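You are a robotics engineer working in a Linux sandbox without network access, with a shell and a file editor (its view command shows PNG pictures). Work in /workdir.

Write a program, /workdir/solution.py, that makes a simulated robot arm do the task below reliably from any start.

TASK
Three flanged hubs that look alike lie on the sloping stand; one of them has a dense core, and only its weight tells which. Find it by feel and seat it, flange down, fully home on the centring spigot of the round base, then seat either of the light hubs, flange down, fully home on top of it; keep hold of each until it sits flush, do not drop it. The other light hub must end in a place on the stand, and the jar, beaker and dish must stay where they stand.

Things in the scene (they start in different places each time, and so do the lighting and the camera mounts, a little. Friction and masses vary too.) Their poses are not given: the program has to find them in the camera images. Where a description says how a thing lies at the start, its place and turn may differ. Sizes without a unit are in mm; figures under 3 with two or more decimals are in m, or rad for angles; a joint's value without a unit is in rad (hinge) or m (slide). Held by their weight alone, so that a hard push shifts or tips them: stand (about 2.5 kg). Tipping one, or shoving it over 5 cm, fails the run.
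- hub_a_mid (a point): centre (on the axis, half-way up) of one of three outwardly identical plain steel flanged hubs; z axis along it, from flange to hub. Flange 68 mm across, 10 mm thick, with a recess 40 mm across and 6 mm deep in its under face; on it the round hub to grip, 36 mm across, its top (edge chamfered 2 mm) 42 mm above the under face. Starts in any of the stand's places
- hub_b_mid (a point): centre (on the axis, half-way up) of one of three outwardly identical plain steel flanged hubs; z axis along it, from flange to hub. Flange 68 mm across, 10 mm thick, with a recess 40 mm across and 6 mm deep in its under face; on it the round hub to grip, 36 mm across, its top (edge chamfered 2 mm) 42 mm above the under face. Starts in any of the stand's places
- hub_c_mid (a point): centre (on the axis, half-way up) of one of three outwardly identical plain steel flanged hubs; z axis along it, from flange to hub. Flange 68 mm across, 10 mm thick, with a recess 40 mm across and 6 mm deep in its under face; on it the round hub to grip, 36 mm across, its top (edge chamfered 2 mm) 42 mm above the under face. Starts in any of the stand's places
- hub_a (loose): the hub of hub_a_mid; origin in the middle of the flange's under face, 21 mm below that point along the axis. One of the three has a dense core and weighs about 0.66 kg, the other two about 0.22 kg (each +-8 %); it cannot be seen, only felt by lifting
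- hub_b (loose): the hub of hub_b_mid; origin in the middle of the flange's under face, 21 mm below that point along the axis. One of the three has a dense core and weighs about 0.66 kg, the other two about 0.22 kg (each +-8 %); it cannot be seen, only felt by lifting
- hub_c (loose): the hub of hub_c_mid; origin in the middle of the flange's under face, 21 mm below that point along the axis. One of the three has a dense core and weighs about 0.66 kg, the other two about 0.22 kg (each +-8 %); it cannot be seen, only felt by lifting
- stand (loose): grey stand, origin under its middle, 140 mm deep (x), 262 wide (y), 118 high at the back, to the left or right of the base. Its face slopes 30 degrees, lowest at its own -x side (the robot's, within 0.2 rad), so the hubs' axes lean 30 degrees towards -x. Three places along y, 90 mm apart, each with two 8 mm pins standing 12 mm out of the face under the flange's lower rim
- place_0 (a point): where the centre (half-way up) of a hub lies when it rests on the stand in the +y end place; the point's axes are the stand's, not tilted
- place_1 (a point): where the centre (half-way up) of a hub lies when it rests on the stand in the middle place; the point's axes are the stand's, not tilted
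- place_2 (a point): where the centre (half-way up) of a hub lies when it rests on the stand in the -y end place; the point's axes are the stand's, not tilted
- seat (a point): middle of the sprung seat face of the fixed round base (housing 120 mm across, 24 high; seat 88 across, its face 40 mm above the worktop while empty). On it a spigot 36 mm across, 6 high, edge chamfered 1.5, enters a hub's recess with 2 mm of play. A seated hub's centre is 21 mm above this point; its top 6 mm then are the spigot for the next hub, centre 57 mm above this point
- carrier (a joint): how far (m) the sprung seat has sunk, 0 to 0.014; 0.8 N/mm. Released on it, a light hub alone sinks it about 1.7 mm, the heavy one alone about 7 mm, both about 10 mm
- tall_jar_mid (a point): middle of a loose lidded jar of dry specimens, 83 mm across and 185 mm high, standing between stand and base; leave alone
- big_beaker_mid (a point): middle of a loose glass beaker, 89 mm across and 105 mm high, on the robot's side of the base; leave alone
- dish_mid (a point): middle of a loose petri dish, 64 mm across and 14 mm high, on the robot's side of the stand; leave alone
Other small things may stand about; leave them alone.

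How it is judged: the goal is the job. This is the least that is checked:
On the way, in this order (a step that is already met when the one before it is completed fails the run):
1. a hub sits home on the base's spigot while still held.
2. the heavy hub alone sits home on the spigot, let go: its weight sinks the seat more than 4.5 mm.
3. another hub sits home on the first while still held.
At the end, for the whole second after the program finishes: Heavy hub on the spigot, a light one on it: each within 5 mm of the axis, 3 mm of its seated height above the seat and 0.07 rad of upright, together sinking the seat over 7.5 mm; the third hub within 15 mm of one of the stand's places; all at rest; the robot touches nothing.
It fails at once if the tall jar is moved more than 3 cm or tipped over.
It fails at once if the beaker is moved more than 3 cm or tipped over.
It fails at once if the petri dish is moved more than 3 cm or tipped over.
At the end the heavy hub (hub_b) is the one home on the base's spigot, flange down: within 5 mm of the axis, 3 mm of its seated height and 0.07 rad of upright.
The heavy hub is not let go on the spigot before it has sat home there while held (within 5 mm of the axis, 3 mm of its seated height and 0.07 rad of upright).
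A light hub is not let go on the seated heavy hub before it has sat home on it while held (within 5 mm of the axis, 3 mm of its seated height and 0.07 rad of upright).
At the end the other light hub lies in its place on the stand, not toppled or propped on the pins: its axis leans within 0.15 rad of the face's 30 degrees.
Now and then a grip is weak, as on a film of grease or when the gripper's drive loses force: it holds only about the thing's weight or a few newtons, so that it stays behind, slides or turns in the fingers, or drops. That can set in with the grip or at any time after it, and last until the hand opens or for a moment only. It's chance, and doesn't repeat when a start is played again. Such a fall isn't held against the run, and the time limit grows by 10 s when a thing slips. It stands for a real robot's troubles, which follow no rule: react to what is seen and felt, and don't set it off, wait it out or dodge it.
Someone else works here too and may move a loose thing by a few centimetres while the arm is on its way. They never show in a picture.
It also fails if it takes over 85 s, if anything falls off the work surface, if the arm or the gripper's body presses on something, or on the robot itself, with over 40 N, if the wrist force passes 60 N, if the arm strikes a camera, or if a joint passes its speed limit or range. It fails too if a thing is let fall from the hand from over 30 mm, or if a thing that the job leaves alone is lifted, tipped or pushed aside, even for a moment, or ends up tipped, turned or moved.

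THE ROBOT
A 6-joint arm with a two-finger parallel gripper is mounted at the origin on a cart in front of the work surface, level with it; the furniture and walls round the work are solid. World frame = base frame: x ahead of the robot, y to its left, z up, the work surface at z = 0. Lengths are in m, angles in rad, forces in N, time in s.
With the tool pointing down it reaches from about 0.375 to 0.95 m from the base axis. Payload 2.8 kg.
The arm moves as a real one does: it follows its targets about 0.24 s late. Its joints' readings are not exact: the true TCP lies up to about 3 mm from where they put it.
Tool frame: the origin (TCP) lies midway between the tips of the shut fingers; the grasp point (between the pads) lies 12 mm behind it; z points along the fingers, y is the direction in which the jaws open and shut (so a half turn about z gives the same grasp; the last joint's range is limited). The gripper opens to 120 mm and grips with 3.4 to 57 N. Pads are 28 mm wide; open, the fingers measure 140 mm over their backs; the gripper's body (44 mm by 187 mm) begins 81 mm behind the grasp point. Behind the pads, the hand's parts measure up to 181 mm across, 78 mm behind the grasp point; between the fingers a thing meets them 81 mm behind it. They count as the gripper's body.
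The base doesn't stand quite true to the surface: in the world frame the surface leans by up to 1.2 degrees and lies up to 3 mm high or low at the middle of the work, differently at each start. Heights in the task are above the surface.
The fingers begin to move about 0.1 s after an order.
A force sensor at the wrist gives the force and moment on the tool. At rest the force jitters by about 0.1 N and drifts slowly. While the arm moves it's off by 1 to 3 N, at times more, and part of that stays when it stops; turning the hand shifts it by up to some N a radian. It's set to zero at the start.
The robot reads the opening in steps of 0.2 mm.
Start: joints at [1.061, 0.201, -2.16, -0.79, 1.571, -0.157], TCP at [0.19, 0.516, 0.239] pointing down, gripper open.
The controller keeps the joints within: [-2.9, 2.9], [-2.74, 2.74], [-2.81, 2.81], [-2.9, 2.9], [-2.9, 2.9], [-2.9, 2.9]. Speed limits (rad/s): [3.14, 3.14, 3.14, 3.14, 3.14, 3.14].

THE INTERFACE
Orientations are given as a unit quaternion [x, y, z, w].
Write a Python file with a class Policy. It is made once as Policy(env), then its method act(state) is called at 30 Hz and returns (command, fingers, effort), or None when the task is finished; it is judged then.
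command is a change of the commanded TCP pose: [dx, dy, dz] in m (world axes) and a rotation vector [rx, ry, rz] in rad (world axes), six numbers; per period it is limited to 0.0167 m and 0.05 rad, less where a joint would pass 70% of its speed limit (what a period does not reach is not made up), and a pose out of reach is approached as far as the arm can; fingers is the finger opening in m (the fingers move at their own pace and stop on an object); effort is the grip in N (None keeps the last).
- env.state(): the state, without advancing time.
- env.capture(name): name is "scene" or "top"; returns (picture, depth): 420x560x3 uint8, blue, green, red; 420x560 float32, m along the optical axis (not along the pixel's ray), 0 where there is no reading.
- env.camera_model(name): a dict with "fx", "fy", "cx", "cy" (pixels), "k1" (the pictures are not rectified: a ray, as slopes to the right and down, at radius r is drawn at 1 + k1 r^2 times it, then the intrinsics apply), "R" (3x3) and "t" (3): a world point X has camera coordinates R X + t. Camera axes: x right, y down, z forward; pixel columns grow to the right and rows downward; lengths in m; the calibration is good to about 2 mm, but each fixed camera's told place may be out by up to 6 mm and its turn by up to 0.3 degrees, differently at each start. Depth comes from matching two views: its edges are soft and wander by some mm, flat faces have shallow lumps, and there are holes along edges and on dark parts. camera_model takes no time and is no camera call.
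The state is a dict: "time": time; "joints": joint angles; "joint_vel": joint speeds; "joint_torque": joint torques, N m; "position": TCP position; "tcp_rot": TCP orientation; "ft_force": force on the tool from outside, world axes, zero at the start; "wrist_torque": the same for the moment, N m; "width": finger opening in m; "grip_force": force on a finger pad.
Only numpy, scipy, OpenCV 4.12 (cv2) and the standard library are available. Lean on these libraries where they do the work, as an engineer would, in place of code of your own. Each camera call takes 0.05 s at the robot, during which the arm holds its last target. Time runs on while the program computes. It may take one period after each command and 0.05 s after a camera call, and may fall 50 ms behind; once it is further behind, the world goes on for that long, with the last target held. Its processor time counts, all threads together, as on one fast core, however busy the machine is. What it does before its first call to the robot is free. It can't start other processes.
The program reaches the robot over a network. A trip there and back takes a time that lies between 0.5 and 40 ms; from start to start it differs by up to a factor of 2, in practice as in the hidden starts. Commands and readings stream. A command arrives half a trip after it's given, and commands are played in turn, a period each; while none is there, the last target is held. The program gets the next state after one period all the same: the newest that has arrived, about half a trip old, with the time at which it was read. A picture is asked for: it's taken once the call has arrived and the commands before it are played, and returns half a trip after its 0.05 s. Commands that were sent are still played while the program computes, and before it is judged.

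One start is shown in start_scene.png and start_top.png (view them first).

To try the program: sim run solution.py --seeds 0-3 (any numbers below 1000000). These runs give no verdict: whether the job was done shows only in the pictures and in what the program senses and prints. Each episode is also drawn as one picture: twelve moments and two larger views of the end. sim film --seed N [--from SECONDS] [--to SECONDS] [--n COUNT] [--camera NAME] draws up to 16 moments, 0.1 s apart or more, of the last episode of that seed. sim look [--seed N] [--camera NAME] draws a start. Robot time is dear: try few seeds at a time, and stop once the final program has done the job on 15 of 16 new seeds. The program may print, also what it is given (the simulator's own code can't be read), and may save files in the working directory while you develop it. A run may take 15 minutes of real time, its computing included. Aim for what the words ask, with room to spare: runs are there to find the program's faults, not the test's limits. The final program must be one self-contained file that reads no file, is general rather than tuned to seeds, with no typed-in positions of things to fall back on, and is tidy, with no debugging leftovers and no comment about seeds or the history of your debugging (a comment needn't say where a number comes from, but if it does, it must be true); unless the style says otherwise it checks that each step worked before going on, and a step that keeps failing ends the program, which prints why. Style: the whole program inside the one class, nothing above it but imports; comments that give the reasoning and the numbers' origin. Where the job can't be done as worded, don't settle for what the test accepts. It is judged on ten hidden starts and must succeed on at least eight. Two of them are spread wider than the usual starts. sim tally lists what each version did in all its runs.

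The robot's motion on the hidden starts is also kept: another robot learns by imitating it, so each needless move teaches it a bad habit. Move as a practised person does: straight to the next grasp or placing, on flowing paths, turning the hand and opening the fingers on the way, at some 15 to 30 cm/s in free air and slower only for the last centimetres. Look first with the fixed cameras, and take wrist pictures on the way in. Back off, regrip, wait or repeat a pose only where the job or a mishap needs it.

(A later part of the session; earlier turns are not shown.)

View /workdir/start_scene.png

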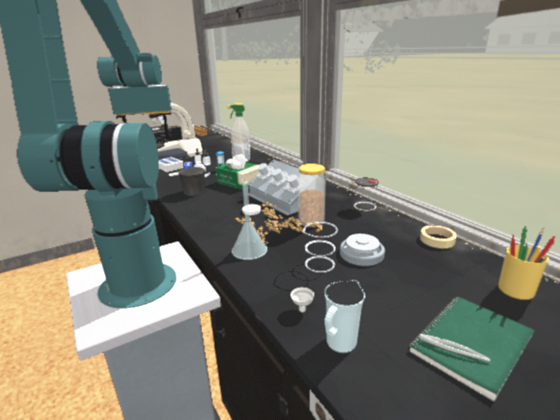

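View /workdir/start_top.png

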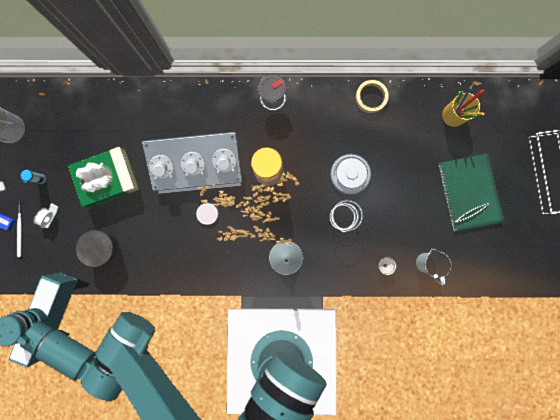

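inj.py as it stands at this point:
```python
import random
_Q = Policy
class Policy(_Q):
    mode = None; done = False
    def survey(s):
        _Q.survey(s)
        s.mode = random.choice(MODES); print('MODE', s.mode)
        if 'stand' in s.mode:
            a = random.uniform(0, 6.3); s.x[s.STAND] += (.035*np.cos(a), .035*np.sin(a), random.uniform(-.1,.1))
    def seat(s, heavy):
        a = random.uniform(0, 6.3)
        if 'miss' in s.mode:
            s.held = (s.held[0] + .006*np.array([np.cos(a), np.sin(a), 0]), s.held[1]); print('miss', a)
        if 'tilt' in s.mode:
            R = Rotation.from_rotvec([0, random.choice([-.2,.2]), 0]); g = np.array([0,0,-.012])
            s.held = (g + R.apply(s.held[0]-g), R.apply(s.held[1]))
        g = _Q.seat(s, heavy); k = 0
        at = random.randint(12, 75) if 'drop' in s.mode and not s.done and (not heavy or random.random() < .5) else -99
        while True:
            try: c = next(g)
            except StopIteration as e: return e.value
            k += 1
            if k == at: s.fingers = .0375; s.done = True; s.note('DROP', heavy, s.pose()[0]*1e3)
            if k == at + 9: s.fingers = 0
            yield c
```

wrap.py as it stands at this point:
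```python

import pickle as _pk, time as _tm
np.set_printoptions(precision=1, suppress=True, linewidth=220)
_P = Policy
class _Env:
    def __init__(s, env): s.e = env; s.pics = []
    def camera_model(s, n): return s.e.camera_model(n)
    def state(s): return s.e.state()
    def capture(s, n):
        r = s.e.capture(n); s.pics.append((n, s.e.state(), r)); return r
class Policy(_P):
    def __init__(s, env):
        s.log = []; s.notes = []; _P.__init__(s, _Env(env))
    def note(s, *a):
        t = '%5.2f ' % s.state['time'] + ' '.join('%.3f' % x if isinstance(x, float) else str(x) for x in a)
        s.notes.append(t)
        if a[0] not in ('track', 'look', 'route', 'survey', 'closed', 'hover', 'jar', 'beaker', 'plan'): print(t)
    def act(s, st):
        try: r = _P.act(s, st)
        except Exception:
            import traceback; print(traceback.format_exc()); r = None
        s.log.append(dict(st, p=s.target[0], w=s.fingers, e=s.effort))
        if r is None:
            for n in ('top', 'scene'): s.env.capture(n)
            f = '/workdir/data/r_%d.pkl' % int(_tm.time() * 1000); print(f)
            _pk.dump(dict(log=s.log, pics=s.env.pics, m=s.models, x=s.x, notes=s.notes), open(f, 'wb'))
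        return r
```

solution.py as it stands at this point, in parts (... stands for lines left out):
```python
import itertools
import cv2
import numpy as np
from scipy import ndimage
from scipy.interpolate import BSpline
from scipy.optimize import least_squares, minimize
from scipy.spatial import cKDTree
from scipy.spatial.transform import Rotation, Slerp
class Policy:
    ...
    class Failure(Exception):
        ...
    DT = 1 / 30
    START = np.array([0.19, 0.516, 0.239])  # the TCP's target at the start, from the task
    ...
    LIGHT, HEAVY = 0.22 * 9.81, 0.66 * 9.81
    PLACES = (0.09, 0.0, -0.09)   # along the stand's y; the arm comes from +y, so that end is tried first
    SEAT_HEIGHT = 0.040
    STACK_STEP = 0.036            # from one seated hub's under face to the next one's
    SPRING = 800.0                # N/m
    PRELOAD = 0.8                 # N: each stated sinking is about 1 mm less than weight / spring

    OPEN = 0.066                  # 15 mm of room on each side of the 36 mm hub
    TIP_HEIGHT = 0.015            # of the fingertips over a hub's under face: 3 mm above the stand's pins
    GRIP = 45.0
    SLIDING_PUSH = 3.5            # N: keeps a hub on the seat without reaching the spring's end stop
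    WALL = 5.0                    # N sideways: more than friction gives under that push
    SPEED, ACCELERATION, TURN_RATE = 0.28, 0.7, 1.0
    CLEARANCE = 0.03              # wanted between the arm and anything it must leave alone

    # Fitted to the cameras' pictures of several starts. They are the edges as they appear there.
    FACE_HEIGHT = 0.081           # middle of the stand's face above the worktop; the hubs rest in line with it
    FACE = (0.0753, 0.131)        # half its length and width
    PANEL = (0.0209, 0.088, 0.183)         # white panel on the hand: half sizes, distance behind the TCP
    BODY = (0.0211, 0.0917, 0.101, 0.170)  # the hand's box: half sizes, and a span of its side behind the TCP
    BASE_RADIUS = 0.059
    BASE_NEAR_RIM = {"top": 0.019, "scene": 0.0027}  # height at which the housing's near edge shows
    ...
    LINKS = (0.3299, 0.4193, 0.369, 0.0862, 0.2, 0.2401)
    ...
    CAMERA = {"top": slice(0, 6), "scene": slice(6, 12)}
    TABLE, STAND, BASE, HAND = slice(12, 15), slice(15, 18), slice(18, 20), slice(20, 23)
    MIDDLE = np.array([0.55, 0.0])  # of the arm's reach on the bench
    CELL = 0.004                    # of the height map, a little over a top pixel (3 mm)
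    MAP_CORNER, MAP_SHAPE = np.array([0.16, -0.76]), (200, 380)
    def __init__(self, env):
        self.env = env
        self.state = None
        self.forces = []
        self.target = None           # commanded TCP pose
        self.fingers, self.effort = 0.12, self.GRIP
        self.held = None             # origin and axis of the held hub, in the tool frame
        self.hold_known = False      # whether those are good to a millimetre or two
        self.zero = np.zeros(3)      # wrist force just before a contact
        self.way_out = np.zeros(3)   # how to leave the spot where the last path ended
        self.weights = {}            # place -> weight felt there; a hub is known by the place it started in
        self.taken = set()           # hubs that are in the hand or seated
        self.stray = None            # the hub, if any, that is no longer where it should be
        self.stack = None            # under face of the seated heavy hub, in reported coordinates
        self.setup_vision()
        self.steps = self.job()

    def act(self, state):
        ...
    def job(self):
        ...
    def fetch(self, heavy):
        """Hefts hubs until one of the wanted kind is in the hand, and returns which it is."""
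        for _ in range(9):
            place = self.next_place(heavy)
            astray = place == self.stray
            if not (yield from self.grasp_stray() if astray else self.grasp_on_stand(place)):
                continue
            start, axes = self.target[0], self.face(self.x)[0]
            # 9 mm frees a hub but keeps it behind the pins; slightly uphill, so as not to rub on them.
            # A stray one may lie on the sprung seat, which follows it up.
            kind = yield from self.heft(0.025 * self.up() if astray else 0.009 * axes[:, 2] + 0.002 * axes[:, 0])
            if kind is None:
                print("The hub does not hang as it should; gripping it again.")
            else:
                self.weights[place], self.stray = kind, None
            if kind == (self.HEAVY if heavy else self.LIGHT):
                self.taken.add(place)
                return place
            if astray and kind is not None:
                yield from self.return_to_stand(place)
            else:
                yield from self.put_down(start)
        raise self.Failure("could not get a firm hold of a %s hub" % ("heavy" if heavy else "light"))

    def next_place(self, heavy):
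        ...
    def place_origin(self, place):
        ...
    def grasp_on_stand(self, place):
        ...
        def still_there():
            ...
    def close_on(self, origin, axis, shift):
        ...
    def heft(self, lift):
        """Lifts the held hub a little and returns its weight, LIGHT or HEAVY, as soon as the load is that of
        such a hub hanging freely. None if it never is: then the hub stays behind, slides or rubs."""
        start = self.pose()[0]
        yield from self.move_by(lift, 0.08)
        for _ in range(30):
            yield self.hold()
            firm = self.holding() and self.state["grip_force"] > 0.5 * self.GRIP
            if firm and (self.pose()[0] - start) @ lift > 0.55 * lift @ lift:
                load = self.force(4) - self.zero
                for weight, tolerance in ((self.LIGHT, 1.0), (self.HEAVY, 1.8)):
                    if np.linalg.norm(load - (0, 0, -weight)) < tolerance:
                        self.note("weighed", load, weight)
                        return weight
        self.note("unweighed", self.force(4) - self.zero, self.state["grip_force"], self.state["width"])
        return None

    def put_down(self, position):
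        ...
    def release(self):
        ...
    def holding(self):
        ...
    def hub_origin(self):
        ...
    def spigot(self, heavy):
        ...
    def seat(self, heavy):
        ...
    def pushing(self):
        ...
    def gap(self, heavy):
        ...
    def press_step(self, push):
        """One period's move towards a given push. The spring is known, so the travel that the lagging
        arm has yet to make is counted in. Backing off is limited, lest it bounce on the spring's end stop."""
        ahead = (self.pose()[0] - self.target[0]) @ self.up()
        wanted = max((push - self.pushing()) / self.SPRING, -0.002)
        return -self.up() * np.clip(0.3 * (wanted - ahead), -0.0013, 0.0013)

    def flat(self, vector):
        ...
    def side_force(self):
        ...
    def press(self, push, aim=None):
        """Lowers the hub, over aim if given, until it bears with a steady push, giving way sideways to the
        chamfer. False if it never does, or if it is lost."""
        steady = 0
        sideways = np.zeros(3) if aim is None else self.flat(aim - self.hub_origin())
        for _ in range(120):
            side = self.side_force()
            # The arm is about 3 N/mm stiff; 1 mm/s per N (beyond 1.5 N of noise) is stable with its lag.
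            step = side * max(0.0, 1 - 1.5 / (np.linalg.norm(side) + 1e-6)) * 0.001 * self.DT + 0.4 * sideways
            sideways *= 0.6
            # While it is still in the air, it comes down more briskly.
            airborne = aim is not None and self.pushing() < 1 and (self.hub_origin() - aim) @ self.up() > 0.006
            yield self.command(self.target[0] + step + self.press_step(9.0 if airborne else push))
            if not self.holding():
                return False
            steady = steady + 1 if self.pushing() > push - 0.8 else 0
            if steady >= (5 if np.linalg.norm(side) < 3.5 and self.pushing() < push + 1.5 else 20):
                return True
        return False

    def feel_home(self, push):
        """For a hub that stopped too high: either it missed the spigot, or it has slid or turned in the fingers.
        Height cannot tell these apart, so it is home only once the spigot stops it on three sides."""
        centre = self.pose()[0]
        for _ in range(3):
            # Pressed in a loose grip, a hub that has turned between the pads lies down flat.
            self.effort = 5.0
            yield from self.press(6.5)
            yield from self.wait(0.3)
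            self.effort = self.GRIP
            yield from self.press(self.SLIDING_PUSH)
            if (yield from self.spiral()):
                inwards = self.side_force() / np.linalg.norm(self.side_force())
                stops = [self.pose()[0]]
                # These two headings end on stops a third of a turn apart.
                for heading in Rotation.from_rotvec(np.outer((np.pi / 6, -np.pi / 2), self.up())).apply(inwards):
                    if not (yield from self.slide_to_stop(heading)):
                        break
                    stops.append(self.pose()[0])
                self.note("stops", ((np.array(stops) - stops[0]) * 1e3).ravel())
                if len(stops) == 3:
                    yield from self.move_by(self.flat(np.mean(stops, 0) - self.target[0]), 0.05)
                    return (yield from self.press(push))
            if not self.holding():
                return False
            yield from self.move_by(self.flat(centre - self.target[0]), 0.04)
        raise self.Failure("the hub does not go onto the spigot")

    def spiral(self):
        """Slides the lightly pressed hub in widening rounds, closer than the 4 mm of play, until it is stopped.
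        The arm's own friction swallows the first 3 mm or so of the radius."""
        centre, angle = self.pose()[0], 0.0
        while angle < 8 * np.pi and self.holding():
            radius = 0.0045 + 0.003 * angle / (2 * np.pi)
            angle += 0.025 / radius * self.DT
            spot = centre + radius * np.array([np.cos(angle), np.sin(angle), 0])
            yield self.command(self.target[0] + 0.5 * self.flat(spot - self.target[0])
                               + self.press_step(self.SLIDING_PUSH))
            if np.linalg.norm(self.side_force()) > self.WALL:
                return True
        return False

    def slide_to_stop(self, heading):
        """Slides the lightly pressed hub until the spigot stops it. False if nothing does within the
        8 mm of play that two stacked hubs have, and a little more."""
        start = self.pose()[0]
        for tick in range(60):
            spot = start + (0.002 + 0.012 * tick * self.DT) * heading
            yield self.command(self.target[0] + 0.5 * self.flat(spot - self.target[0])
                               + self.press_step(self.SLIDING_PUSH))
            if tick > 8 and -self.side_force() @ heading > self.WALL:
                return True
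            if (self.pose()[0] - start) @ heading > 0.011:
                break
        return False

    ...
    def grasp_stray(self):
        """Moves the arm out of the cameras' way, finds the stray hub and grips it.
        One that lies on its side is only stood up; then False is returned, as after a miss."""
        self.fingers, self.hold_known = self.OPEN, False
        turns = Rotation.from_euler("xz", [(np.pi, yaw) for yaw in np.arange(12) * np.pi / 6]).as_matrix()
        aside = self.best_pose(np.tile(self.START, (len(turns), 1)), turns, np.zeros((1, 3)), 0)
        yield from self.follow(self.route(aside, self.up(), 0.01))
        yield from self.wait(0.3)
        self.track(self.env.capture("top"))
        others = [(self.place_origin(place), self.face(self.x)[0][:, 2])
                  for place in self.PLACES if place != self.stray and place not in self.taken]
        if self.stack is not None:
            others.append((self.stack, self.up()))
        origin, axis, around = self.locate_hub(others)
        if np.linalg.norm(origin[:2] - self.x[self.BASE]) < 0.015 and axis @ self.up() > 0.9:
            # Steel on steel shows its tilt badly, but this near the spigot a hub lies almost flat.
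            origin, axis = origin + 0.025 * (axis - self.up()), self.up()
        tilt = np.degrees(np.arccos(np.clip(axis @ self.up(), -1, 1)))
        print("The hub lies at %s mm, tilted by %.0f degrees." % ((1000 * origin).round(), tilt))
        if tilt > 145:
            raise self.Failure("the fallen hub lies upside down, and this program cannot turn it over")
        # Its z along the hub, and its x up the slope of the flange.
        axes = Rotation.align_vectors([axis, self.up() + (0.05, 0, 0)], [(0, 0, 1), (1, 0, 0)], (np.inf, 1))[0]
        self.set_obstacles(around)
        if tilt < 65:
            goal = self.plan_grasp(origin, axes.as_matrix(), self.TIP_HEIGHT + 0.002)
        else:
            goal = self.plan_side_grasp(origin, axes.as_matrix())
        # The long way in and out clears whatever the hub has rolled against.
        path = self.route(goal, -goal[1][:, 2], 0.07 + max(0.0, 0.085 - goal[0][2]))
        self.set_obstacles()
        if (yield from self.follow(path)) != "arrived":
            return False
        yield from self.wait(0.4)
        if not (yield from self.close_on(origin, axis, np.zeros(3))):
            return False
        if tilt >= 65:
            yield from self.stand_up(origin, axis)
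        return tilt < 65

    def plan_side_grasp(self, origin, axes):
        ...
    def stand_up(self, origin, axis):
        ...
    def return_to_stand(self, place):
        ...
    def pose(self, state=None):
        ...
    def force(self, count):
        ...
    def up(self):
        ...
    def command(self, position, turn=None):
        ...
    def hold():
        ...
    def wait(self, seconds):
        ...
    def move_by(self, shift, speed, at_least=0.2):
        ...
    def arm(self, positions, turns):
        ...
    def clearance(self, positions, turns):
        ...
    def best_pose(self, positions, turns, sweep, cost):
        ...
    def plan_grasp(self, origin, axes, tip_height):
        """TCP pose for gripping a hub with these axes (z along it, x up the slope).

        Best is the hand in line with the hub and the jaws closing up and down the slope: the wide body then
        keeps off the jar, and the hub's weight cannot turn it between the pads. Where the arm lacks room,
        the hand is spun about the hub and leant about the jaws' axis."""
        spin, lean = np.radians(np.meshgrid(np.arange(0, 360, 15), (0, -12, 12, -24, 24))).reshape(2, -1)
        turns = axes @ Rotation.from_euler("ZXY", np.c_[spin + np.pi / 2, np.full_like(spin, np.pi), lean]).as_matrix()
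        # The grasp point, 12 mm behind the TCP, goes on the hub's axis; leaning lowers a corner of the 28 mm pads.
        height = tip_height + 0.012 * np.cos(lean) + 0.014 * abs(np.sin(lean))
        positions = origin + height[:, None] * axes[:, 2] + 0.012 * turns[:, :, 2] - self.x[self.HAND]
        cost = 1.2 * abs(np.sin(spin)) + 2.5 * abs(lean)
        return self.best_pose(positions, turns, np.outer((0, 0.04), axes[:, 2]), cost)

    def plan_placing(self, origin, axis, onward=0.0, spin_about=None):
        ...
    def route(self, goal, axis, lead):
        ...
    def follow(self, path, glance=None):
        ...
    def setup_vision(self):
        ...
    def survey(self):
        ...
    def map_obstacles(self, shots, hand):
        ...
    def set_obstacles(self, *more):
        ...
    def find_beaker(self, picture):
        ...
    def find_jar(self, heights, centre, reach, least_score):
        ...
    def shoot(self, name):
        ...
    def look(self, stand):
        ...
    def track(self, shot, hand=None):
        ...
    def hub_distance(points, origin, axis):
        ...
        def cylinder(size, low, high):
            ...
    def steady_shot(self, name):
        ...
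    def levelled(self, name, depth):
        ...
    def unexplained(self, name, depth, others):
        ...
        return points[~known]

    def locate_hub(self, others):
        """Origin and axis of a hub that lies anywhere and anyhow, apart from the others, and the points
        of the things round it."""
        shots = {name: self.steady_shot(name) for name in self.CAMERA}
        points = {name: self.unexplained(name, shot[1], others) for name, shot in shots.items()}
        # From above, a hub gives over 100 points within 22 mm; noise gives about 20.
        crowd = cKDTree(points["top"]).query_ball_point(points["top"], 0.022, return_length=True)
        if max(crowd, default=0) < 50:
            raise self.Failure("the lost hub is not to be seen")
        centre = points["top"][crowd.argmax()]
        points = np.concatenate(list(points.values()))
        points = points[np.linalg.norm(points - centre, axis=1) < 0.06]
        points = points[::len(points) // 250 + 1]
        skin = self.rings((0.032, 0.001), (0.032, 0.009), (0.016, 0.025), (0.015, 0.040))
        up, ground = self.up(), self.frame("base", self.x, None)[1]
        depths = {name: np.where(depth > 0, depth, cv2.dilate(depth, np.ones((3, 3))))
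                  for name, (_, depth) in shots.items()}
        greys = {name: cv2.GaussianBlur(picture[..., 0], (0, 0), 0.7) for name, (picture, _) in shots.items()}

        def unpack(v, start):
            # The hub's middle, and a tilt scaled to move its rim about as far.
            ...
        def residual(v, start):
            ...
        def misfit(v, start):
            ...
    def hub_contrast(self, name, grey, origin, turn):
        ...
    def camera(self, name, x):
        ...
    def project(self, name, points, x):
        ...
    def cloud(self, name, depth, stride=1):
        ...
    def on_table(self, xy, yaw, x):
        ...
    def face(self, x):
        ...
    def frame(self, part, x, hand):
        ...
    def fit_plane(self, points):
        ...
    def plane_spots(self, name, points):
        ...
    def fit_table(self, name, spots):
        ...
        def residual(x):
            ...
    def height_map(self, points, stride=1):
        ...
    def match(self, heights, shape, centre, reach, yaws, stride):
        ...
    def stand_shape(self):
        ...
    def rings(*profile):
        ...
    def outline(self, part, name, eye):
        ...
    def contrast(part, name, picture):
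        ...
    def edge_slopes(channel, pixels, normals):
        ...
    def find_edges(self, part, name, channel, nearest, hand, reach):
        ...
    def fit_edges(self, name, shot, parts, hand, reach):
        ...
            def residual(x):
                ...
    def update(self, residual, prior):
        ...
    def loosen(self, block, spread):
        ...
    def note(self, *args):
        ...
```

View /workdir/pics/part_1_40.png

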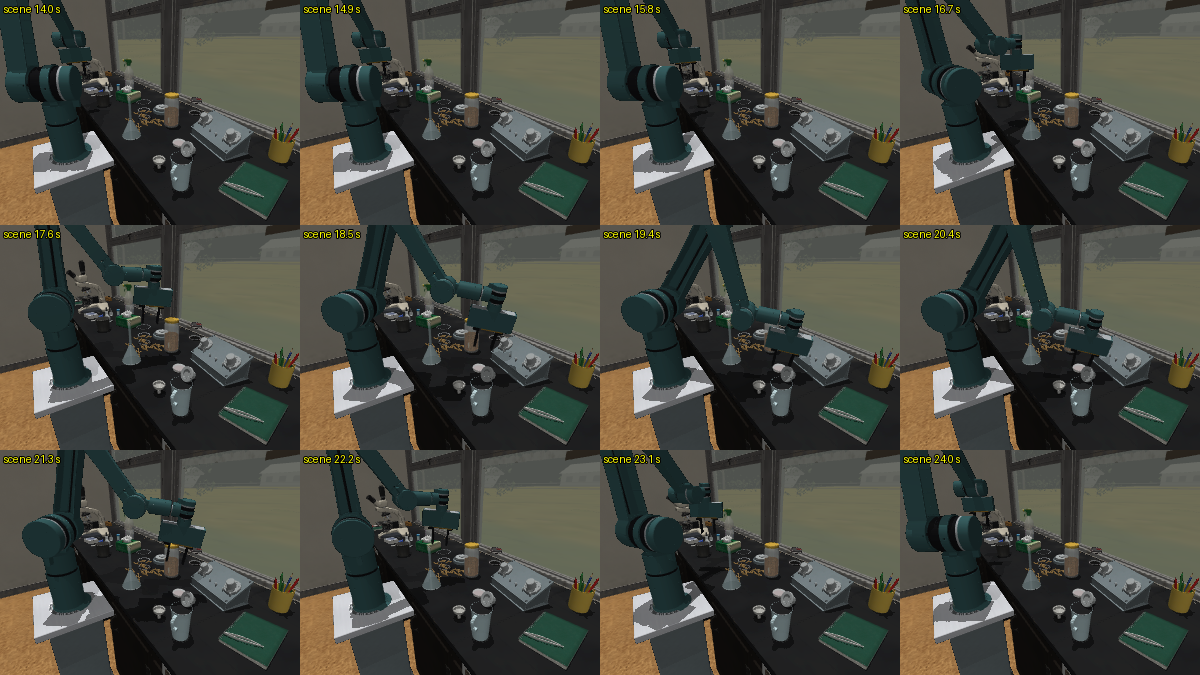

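```bash
cd /workdir; sim film --seed 40 --from 9 --to 20 --n 6 --camera top; python3 - <<'E'
import cv2,glob,os
f=max(glob.glob('pics/part*'),key=os.path.getmtime);im=cv2.imread(f);print(im.shape);cv2.imwrite('a.png',cv2.resize(im,None,fx=1.6,fy=1.6,interpolation=cv2.INTER_CUBIC))
E
```

View /workdir/a.png

```text
picture: /workdir/pics/part_2_40.png
(600, 1200, 3)
```

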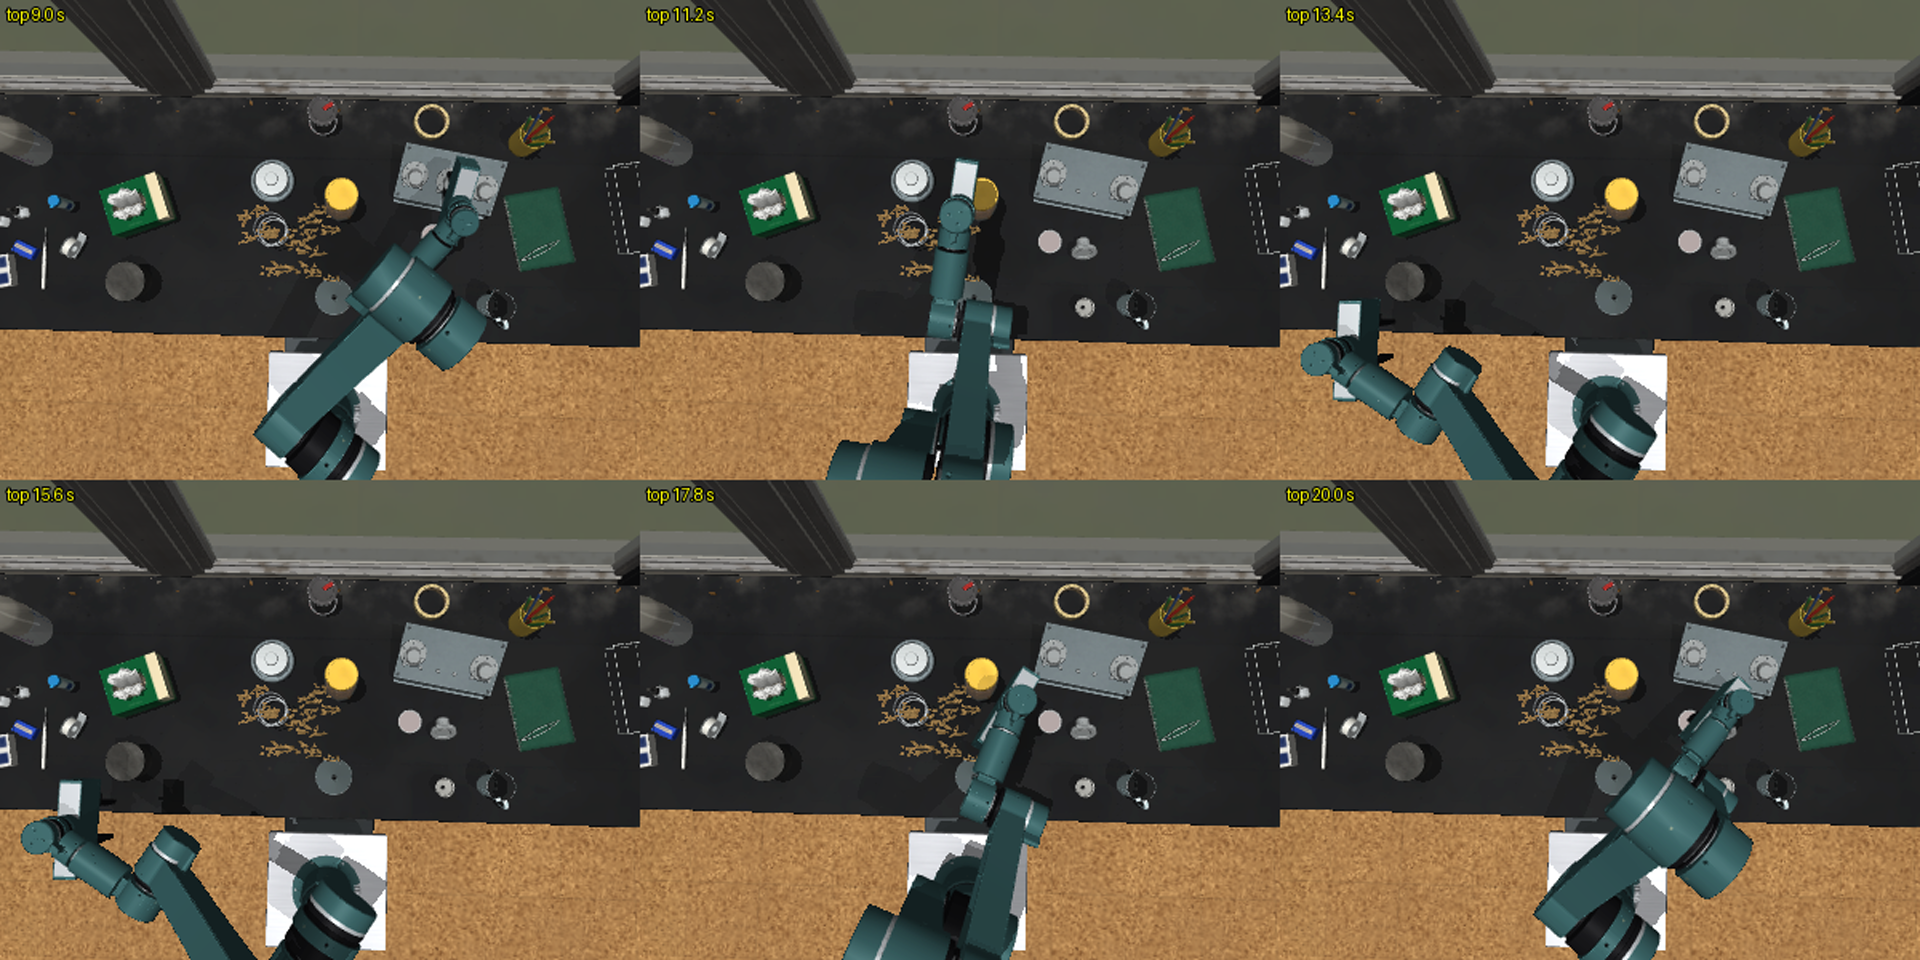

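```bash
cd /workdir; python3 - <<'E'
s=open('solution.py').read()
def rep(a,b,new):
    global s
    i=s.index(a);j=s.index(b,i);s=s[:i]+new+s[j:]
def sub(a,b):
    global s
    assert a in s,a
    s=s.replace(a,b)
rep("            start, axes = self.target[0], self.face","            if kind is None",'''            # Straight up, so that a hub that slips falls back where it was. 10 mm frees it but keeps it behind
            # the pins; a stray one may lie on the sprung seat, which follows it up.
            start = self.target[0]
            kind = yield from self.heft(0.025 if astray else 0.010)
''')
sub('''                self.taken.add(place)
                return place''','''                self.taken.add(place)
                self.way_out = self.up() * max(0.065, 0.15 - self.target[0][2])  # clear of the stand and its hubs
                return place''')
sub('''            if astray and kind is not None:
''','''            if astray and kind is not None:
''')
sub('''        yield from self.move_by(lift, 0.08)
''','''        yield from self.move_by(lift * self.up(), 0.08)
''')
sub("(self.pose()[0] - start) @ lift > 0.55 * lift @ lift","(self.pose()[0] - start) @ self.up() > 0.55 * lift")
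sub("turns, np.outer((0, 0.04), axes[:, 2]), cost)","turns, (np.zeros(3), 0.04 * axes[:, 2], 0.04 * self.up()), cost)")
sub('''        self.fingers, self.hold_known = self.OPEN, False
''','''        self.searches += 1
        if self.searches > 4:
            raise self.Failure("the stray hub could not be picked up")
        self.fingers, self.hold_known = self.OPEN, False
''')
sub('''        self.stack = None  ''','''        self.searches = 0            # for stray hubs, so far
        self.stack = None  ''')
rep("        # From above, a hub gives over","        points = np.concatenate(list(points",'''        # However it lies, a hub is taller than the dish, which it may have knocked aside.
        # From above it gives about 100 such points within 22 mm; noise gives 20 at most.
        up, ground = self.up(), self.frame("base", self.x, None)[1]
        tall = points["top"][(points["top"] - ground) @ up > 0.023]
        crowd = cKDTree(tall).query_ball_point(tall, 0.022, return_length=True)
        self.note("crowd", max(crowd, default=0))
        if max(crowd, default=0) < 45:
            raise self.Failure("the lost hub is not to be seen")
        centre = tall[crowd.argmax()]
''')
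sub('''(0.015, 0.040))
        up, ground = self.up(), self.frame("base", self.x, None)[1]
''','''(0.015, 0.040))
''')
sub("/ self.SPRING, -0.002)","/ self.SPRING, -0.006)")
sub("            steady = steady + 1 if self.pushing() > push - 0.8 else 0\n            if steady >= (5 if np.linalg.norm(side) < 3.5 and self.pushing() < push + 1.5 else 20):",
"            steady = steady + 1 if abs(self.pushing() - push) < 1.0 else 0\n            if steady >= (5 if np.linalg.norm(side) < 3.5 else 15):")
rep("            # Pressed in a loose grip","            if (yield from self.spiral","""            yield from self.flatten()
            if (yield from self.press(self.SLIDING_PUSH)) and (yield from self.spiral()):
""")
sub("            if (yield from self.spiral()):\n","")
sub('''    def spiral(self):''','''    def flatten(self):
        """Pressed in a loose grip, a hub that has turned between the pads lies down flat."""
        self.effort, bearing = 5.0, 0
        for _ in range(75):
            bearing += self.pushing() > 5.7
            if bearing > 8:
                break
            yield self.hold() if bearing else self.command(self.target[0] + self.press_step(7.0))
        self.effort = self.GRIP

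    def stopped_by(self, force):
        """Whether a sideways force is more than friction (up to about 0.7 of the push) and noise explain."""
        return force > 2.5 + 0.7 * max(self.pushing(), self.SLIDING_PUSH)

    def spiral(self):''')
sub("if np.linalg.norm(self.side_force()) > self.WALL:","if self.stopped_by(np.linalg.norm(self.side_force())):")
sub("if tick > 8 and -self.side_force() @ heading > self.WALL:","if tick > 8 and self.stopped_by(-self.side_force() @ heading):")
sub("    WALL = 5.0                    # N sideways: more than friction gives under that push\n","")
open('solution.py','w').write(s)
t=open('inj.py').read()
t=t.replace("        g = _Q.seat","""        if 'side' in s.mode and not s.done:
            s.done = True; b = s.x[s.BASE]; sg = np.sign(b[1]); t = np.radians(74)
            spot = s.on_table(b + (0.02, sg*.12), 0., s.x)[1] + [0, 0, .045]
            yield from s.follow(s.route(s.plan_placing(spot + [0,0,.03], np.array([np.sin(t), 0, np.cos(t)]), spin_about=s.up()), s.up(), .06))
            yield from s.wait(.4); yield from s.release(); s.way_out = -.08*s.target[1][:,2]
            return False
        if 'slide' in s.mode: s.held = (s.held[0] - .008*s.held[1]*-1, s.held[1])
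        g = _Q.seat""")
open('inj.py','w').write(t)
w=open('wrap.py').read().replace("        s.log.append","        if st['time'] > 83: r = None\n        s.log.append");open('wrap.py','w').write(w)
E
OMP_NUM_THREADS=1 python3 t3.py | grep -v fits | cut -c1-140
(cat solution.py wrap.py; echo "MODES=['side']"; cat inj.py) > dev2.py;  sim run dev2.py --seeds 50-52 | grep -v "drawn\|glance\|at grasp"
(cat solution.py wrap.py; echo "MODES=['miss','tilt','slide']"; cat inj.py) > dev2.py;  sim run dev2.py --seeds 53-56 | grep -v "drawn\|glance\|at grasp"
```

```text
   crowd 104
drops/r_1799224434804.pkl 0 (array([580.2, 247.4,  33.3]), np.float64(122.24403621853574)) 2.313172892
   crowd 172
drops/r_1799224434804.pkl 1 (array([ 332. , -225.1,   43.1]), np.float64(177.05328467790443)) 2.879554508
   crowd 106
drops/r_1799224434804.pkl 2 (array([453.4,  12.4,  -0.4]), np.float64(8.30128348553618)) 2.9229431979999996
   crowd 107
drops/r_1799224442744.pkl 0 (array([496.5, -58.2,   3.5]), np.float64(1.3253862294104248)) 2.2435216359999988
   crowd 156
drops/r_1799224442744.pkl 1 (array([471.7, 116.6,  58.9]), np.float64(36.17462061149611)) 2.5302248909999996
   crowd 18
drops/r_1799224442744.pkl 2 None 0.4501384520000009
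   crowd 111
drops/r_1799224448816.pkl 0 (array([554.7,  83.4,   0.3]), np.float64(6.588405641209678)) 1.8404922609999996
   crowd 115
drops/r_1799224448816.pkl 1 (array([475.2, 245.1,  31.6]), np.float64(7.504997792646328)) 2.0908990609999982
   crowd 137
drops/r_1799224448816.pkl 2 (array([ 486.4, -264.2,   82.3]), np.float64(30.866053997776444)) 1.488740295000003
   crowd 108
drops/r_1799224452308.pkl 0 (array([ 624.6, -223.7,   44. ]), np.float64(23.965726981898)) 1.8089244379999982
   crowd 116
drops/r_1799224452308.pkl 1 (array([510.8, 269.8,  32.9]), np.float64(118.81239022220193)) 1.648150341000001
   crowd 138
drops/r_1799224452308.pkl 2 (array([ 681.2, -190.9,   20. ]), np.float64(17.240786318567224)) 1.5856373359999978
seed 50: stopped at 52.28 s: the force at the wrist passed 60 N (52.28 s, 2.38 s of it while the program computed)
  peaks (forces smoothed over 0.04 s; joint_speed as a share of its limit): {'wrist_N': 61.06, 'joint_speed': 0.69}
  printed:
    MODE side
     3.76 weighed [ 0.6  0.4 -2.1] 2.158
     7.19 weighed [ 0.2  0.3 -2.1] 2.158
    10.60 weighed [ 0.1 -0.  -6.2] 6.475
    The hub slipped out of the fingers.
    19.17 crowd 110
    19.17 fits [(-8.93, 4), (-7.97, 135), (-8.04, 120)]
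    The hub lies at [ 428. -324.   -2.] mm, tilted by 5 degrees.
    27.04 unweighed [ 10.8 -19.4 -38.9] 46.503 0.034
    The hub does not hang as it should; gripping it again.
    32.64 crowd 113
    32.64 fits [(-9.05, 4), (-7.9, 135), (-8.09, 136)]
    The hub lies at [ 430. -323.   -1.] mm, tilted by 5 degrees.
    40.20 unweighed [ 12.6 -20.9 -44.2] 46.081 0.034
    The hub does not hang as it should; gripping it again.
    45.80 crowd 105
    45.80 fits [(-9.09, 3), (-7.95, 133), (-7.92, 131)]
    The hub lies at [ 431. -323.   -2.] mm, tilted by 4 degrees.
seed 51: stopped at 8.25 s: the arm or the gripper's body pressed on something with over 40 N (gripper body/arm wrist3 on wipes_box_c0) (8.25 s, 0.22 s of it while the program computed)
  peaks (forces smoothed over 0.04 s; joint_speed as a share of its limit): {'wrist_N': 40.9, 'joint_speed': 0.58}
  printed:
    MODE side
     5.06 weighed [ 0.6 -0.2 -7.1] 6.475
seed 52: stopped at 22.66 s: the arm or the gripper's body pressed on something with over 40 N (arm upper on bench_top_c0) (22.66 s, 0.79 s of it while the program computed)
  peaks (forces smoothed over 0.04 s; joint_speed as a share of its limit): {'wrist_N': 8.01, 'joint_speed': 0.48}
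  printed:
    MODE side
     5.51 weighed [ 0.2  0.2 -2.4] 2.158
     8.86 weighed [-0.3 -0.  -2.8] 2.158
    12.27 weighed [-0.2 -0.5 -7.2] 6.475
    The hub slipped out of the fingers.
    20.03 crowd 108
    20.03 fits [(-8.28, 3), (-7.92, 135), (-7.58, 125)]
    The hub lies at [497. 260.   2.] mm, tilted by 3 degrees.
3 run
seed 53: ran (35.12 s, 0.22 s of it while the program computed)
  peaks (forces smoothed over 0.04 s; joint_speed as a share of its limit): {'wrist_N': 9.5, 'joint_speed': 0.35}
  printed:
    MODE miss
     5.03 weighed [-0.3  0.1 -2.9] 2.158
     8.31 weighed [-0.2 -0.  -2.7] 2.158
    11.65 weighed [-0.1 -0.1 -6.1] 6.475
    miss 3.3801817842153383
    16.42 pressed [ 0.1  0.3 -1.7] 5.205 [-2.6 -0.3  6.4]
    The hub's height (+5 mm) does not prove it home; feeling for the spigot.
    24.35 stops [ 0.   0.   0.  -4.1 -3.9  0.6]
    28.72 stops [ 0.   0.   0.  -4.2 -3.4  1.2]
    33.12 stops [ 0.   0.   0.  -4.  -4.3  1.2]
    Stopped: the hub does not go onto the spigot
    /workdir/data/r_1799226654781.pkl
seed 54: ran (33.32 s, 0.14 s of it while the program computed)
  peaks (forces smoothed over 0.04 s; joint_speed as a share of its limit): {'wrist_N': 10.39, 'joint_speed': 0.44}
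  printed:
    MODE miss
     5.25 weighed [ 0.1 -0.1 -2.4] 2.158
     8.66 weighed [-0.1 -0.2 -2.4] 2.158
    12.07 weighed [ 0.1  0.3 -6.1] 6.475
    miss 4.652548158733468
    17.09 pressed [ 0.2 -0.  -0.7] 6.569 [-2.9 -0.9  6.7]
    The hub's height (+7 mm) does not prove it home; feeling for the spigot.
    20.86 stops [ 0.   0.   0.  -2.8  2.2 -1.8 -0.3  5.3 -5.1]
    22.29 felt [-4.9  0.1 -5.1] 2.183 [3.2 2.2 6.6]
    26.69 weighed [ 0.1 -0.4 -1.8] 2.158
    miss 4.651568540552796
    30.89 pressed [-0.5  0.  -3.1] 1.100 [-0.9 -0.8  3.4]
    Done: both hubs are seated.
    /workdir/data/r_1799226699423.pkl
seed 55: ran (50.8 s, 0.18 s of it while the program computed)
  peaks (forces smoothed over 0.04 s; joint_speed as a share of its limit): {'wrist_N': 13.27, 'joint_speed': 0.55}
  printed:
    MODE miss
     5.47 weighed [-0.1 -0.1 -2.8] 2.158
    The stand has been moved; following it.
    The stand has been moved; following it.
    13.08 weighed [ 0.2 -0.3 -2.1] 2.158
    17.16 weighed [-1.3  0.1 -6.1] 6.475
    miss 4.2135486211283
    22.15 pressed [0.3 1.4 1.8] 9.033 [-0.5  0.1  6.6]
    The hub's height (+9 mm) does not prove it home; feeling for the spigot.
    25.98 stops [ 0.   0.   0.  -2.1 -0.3 -1.7  0.7  3.  -3.3]
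    27.55 felt [-4.6 -3.9 -3.9] 3.299 [2.  4.7 6.5]
    32.29 weighed [ 0.2  0.  -1.9] 2.158
    miss 1.1745985696850314
    36.99 pressed [-2.3 -0.9  4.2] 8.919 [-0.1 -0.6  3.8]
    The hub's height (+9 mm) does not prove it home; feeling for the spigot.
    47.73 stops [ 0.   0.   0.   3.7  1.4 -5.3  1.2 -3.4 -3.8]
    48.36 felt [ 9.1  3.3 -4.1] -0.539 [-0.6 -2.   2.7]
    Done: both hubs are seated.
    /workdir/data/r_1799226744831.pkl
seed 56: ran (31.05 s, 0.12 s of it while the program computed)
  peaks (forces smoothed over 0.04 s; joint_speed as a share of its limit): {'wrist_N': 12.74, 'joint_speed': 0.35}
  printed:
    MODE miss
     3.90 weighed [-0.4 -0.2 -1.8] 2.158
     7.28 weighed [ 0.   0.  -2.5] 2.158
    10.76 weighed [ 0.4 -0.2 -7. ] 6.475
    miss 0.9505105289415224
    15.21 pressed [ 0.4 -0.4 -2.1] 4.635 [-2.2  1.3  6.2]
    The hub's height (+5 mm) does not prove it home; feeling for the spigot.
    18.18 stops [ 0.   0.   0.   5.8  1.3 -4.3  6.  -0.7 -6.4]
    19.41 felt [ 5.   0.9 -7.2] -0.670 [ 2.4 -1.6  6. ]
    24.08 weighed [ 0.3  0.1 -3. ] 2.158
    miss 1.662798578746433
    28.62 pressed [ 0.9 -0.8 -2.3] 1.837 [-0.9  0.1  3.3]
    Done: both hubs are seated.
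    /workdir/data/r_1799226673193.pkl
4 run
```

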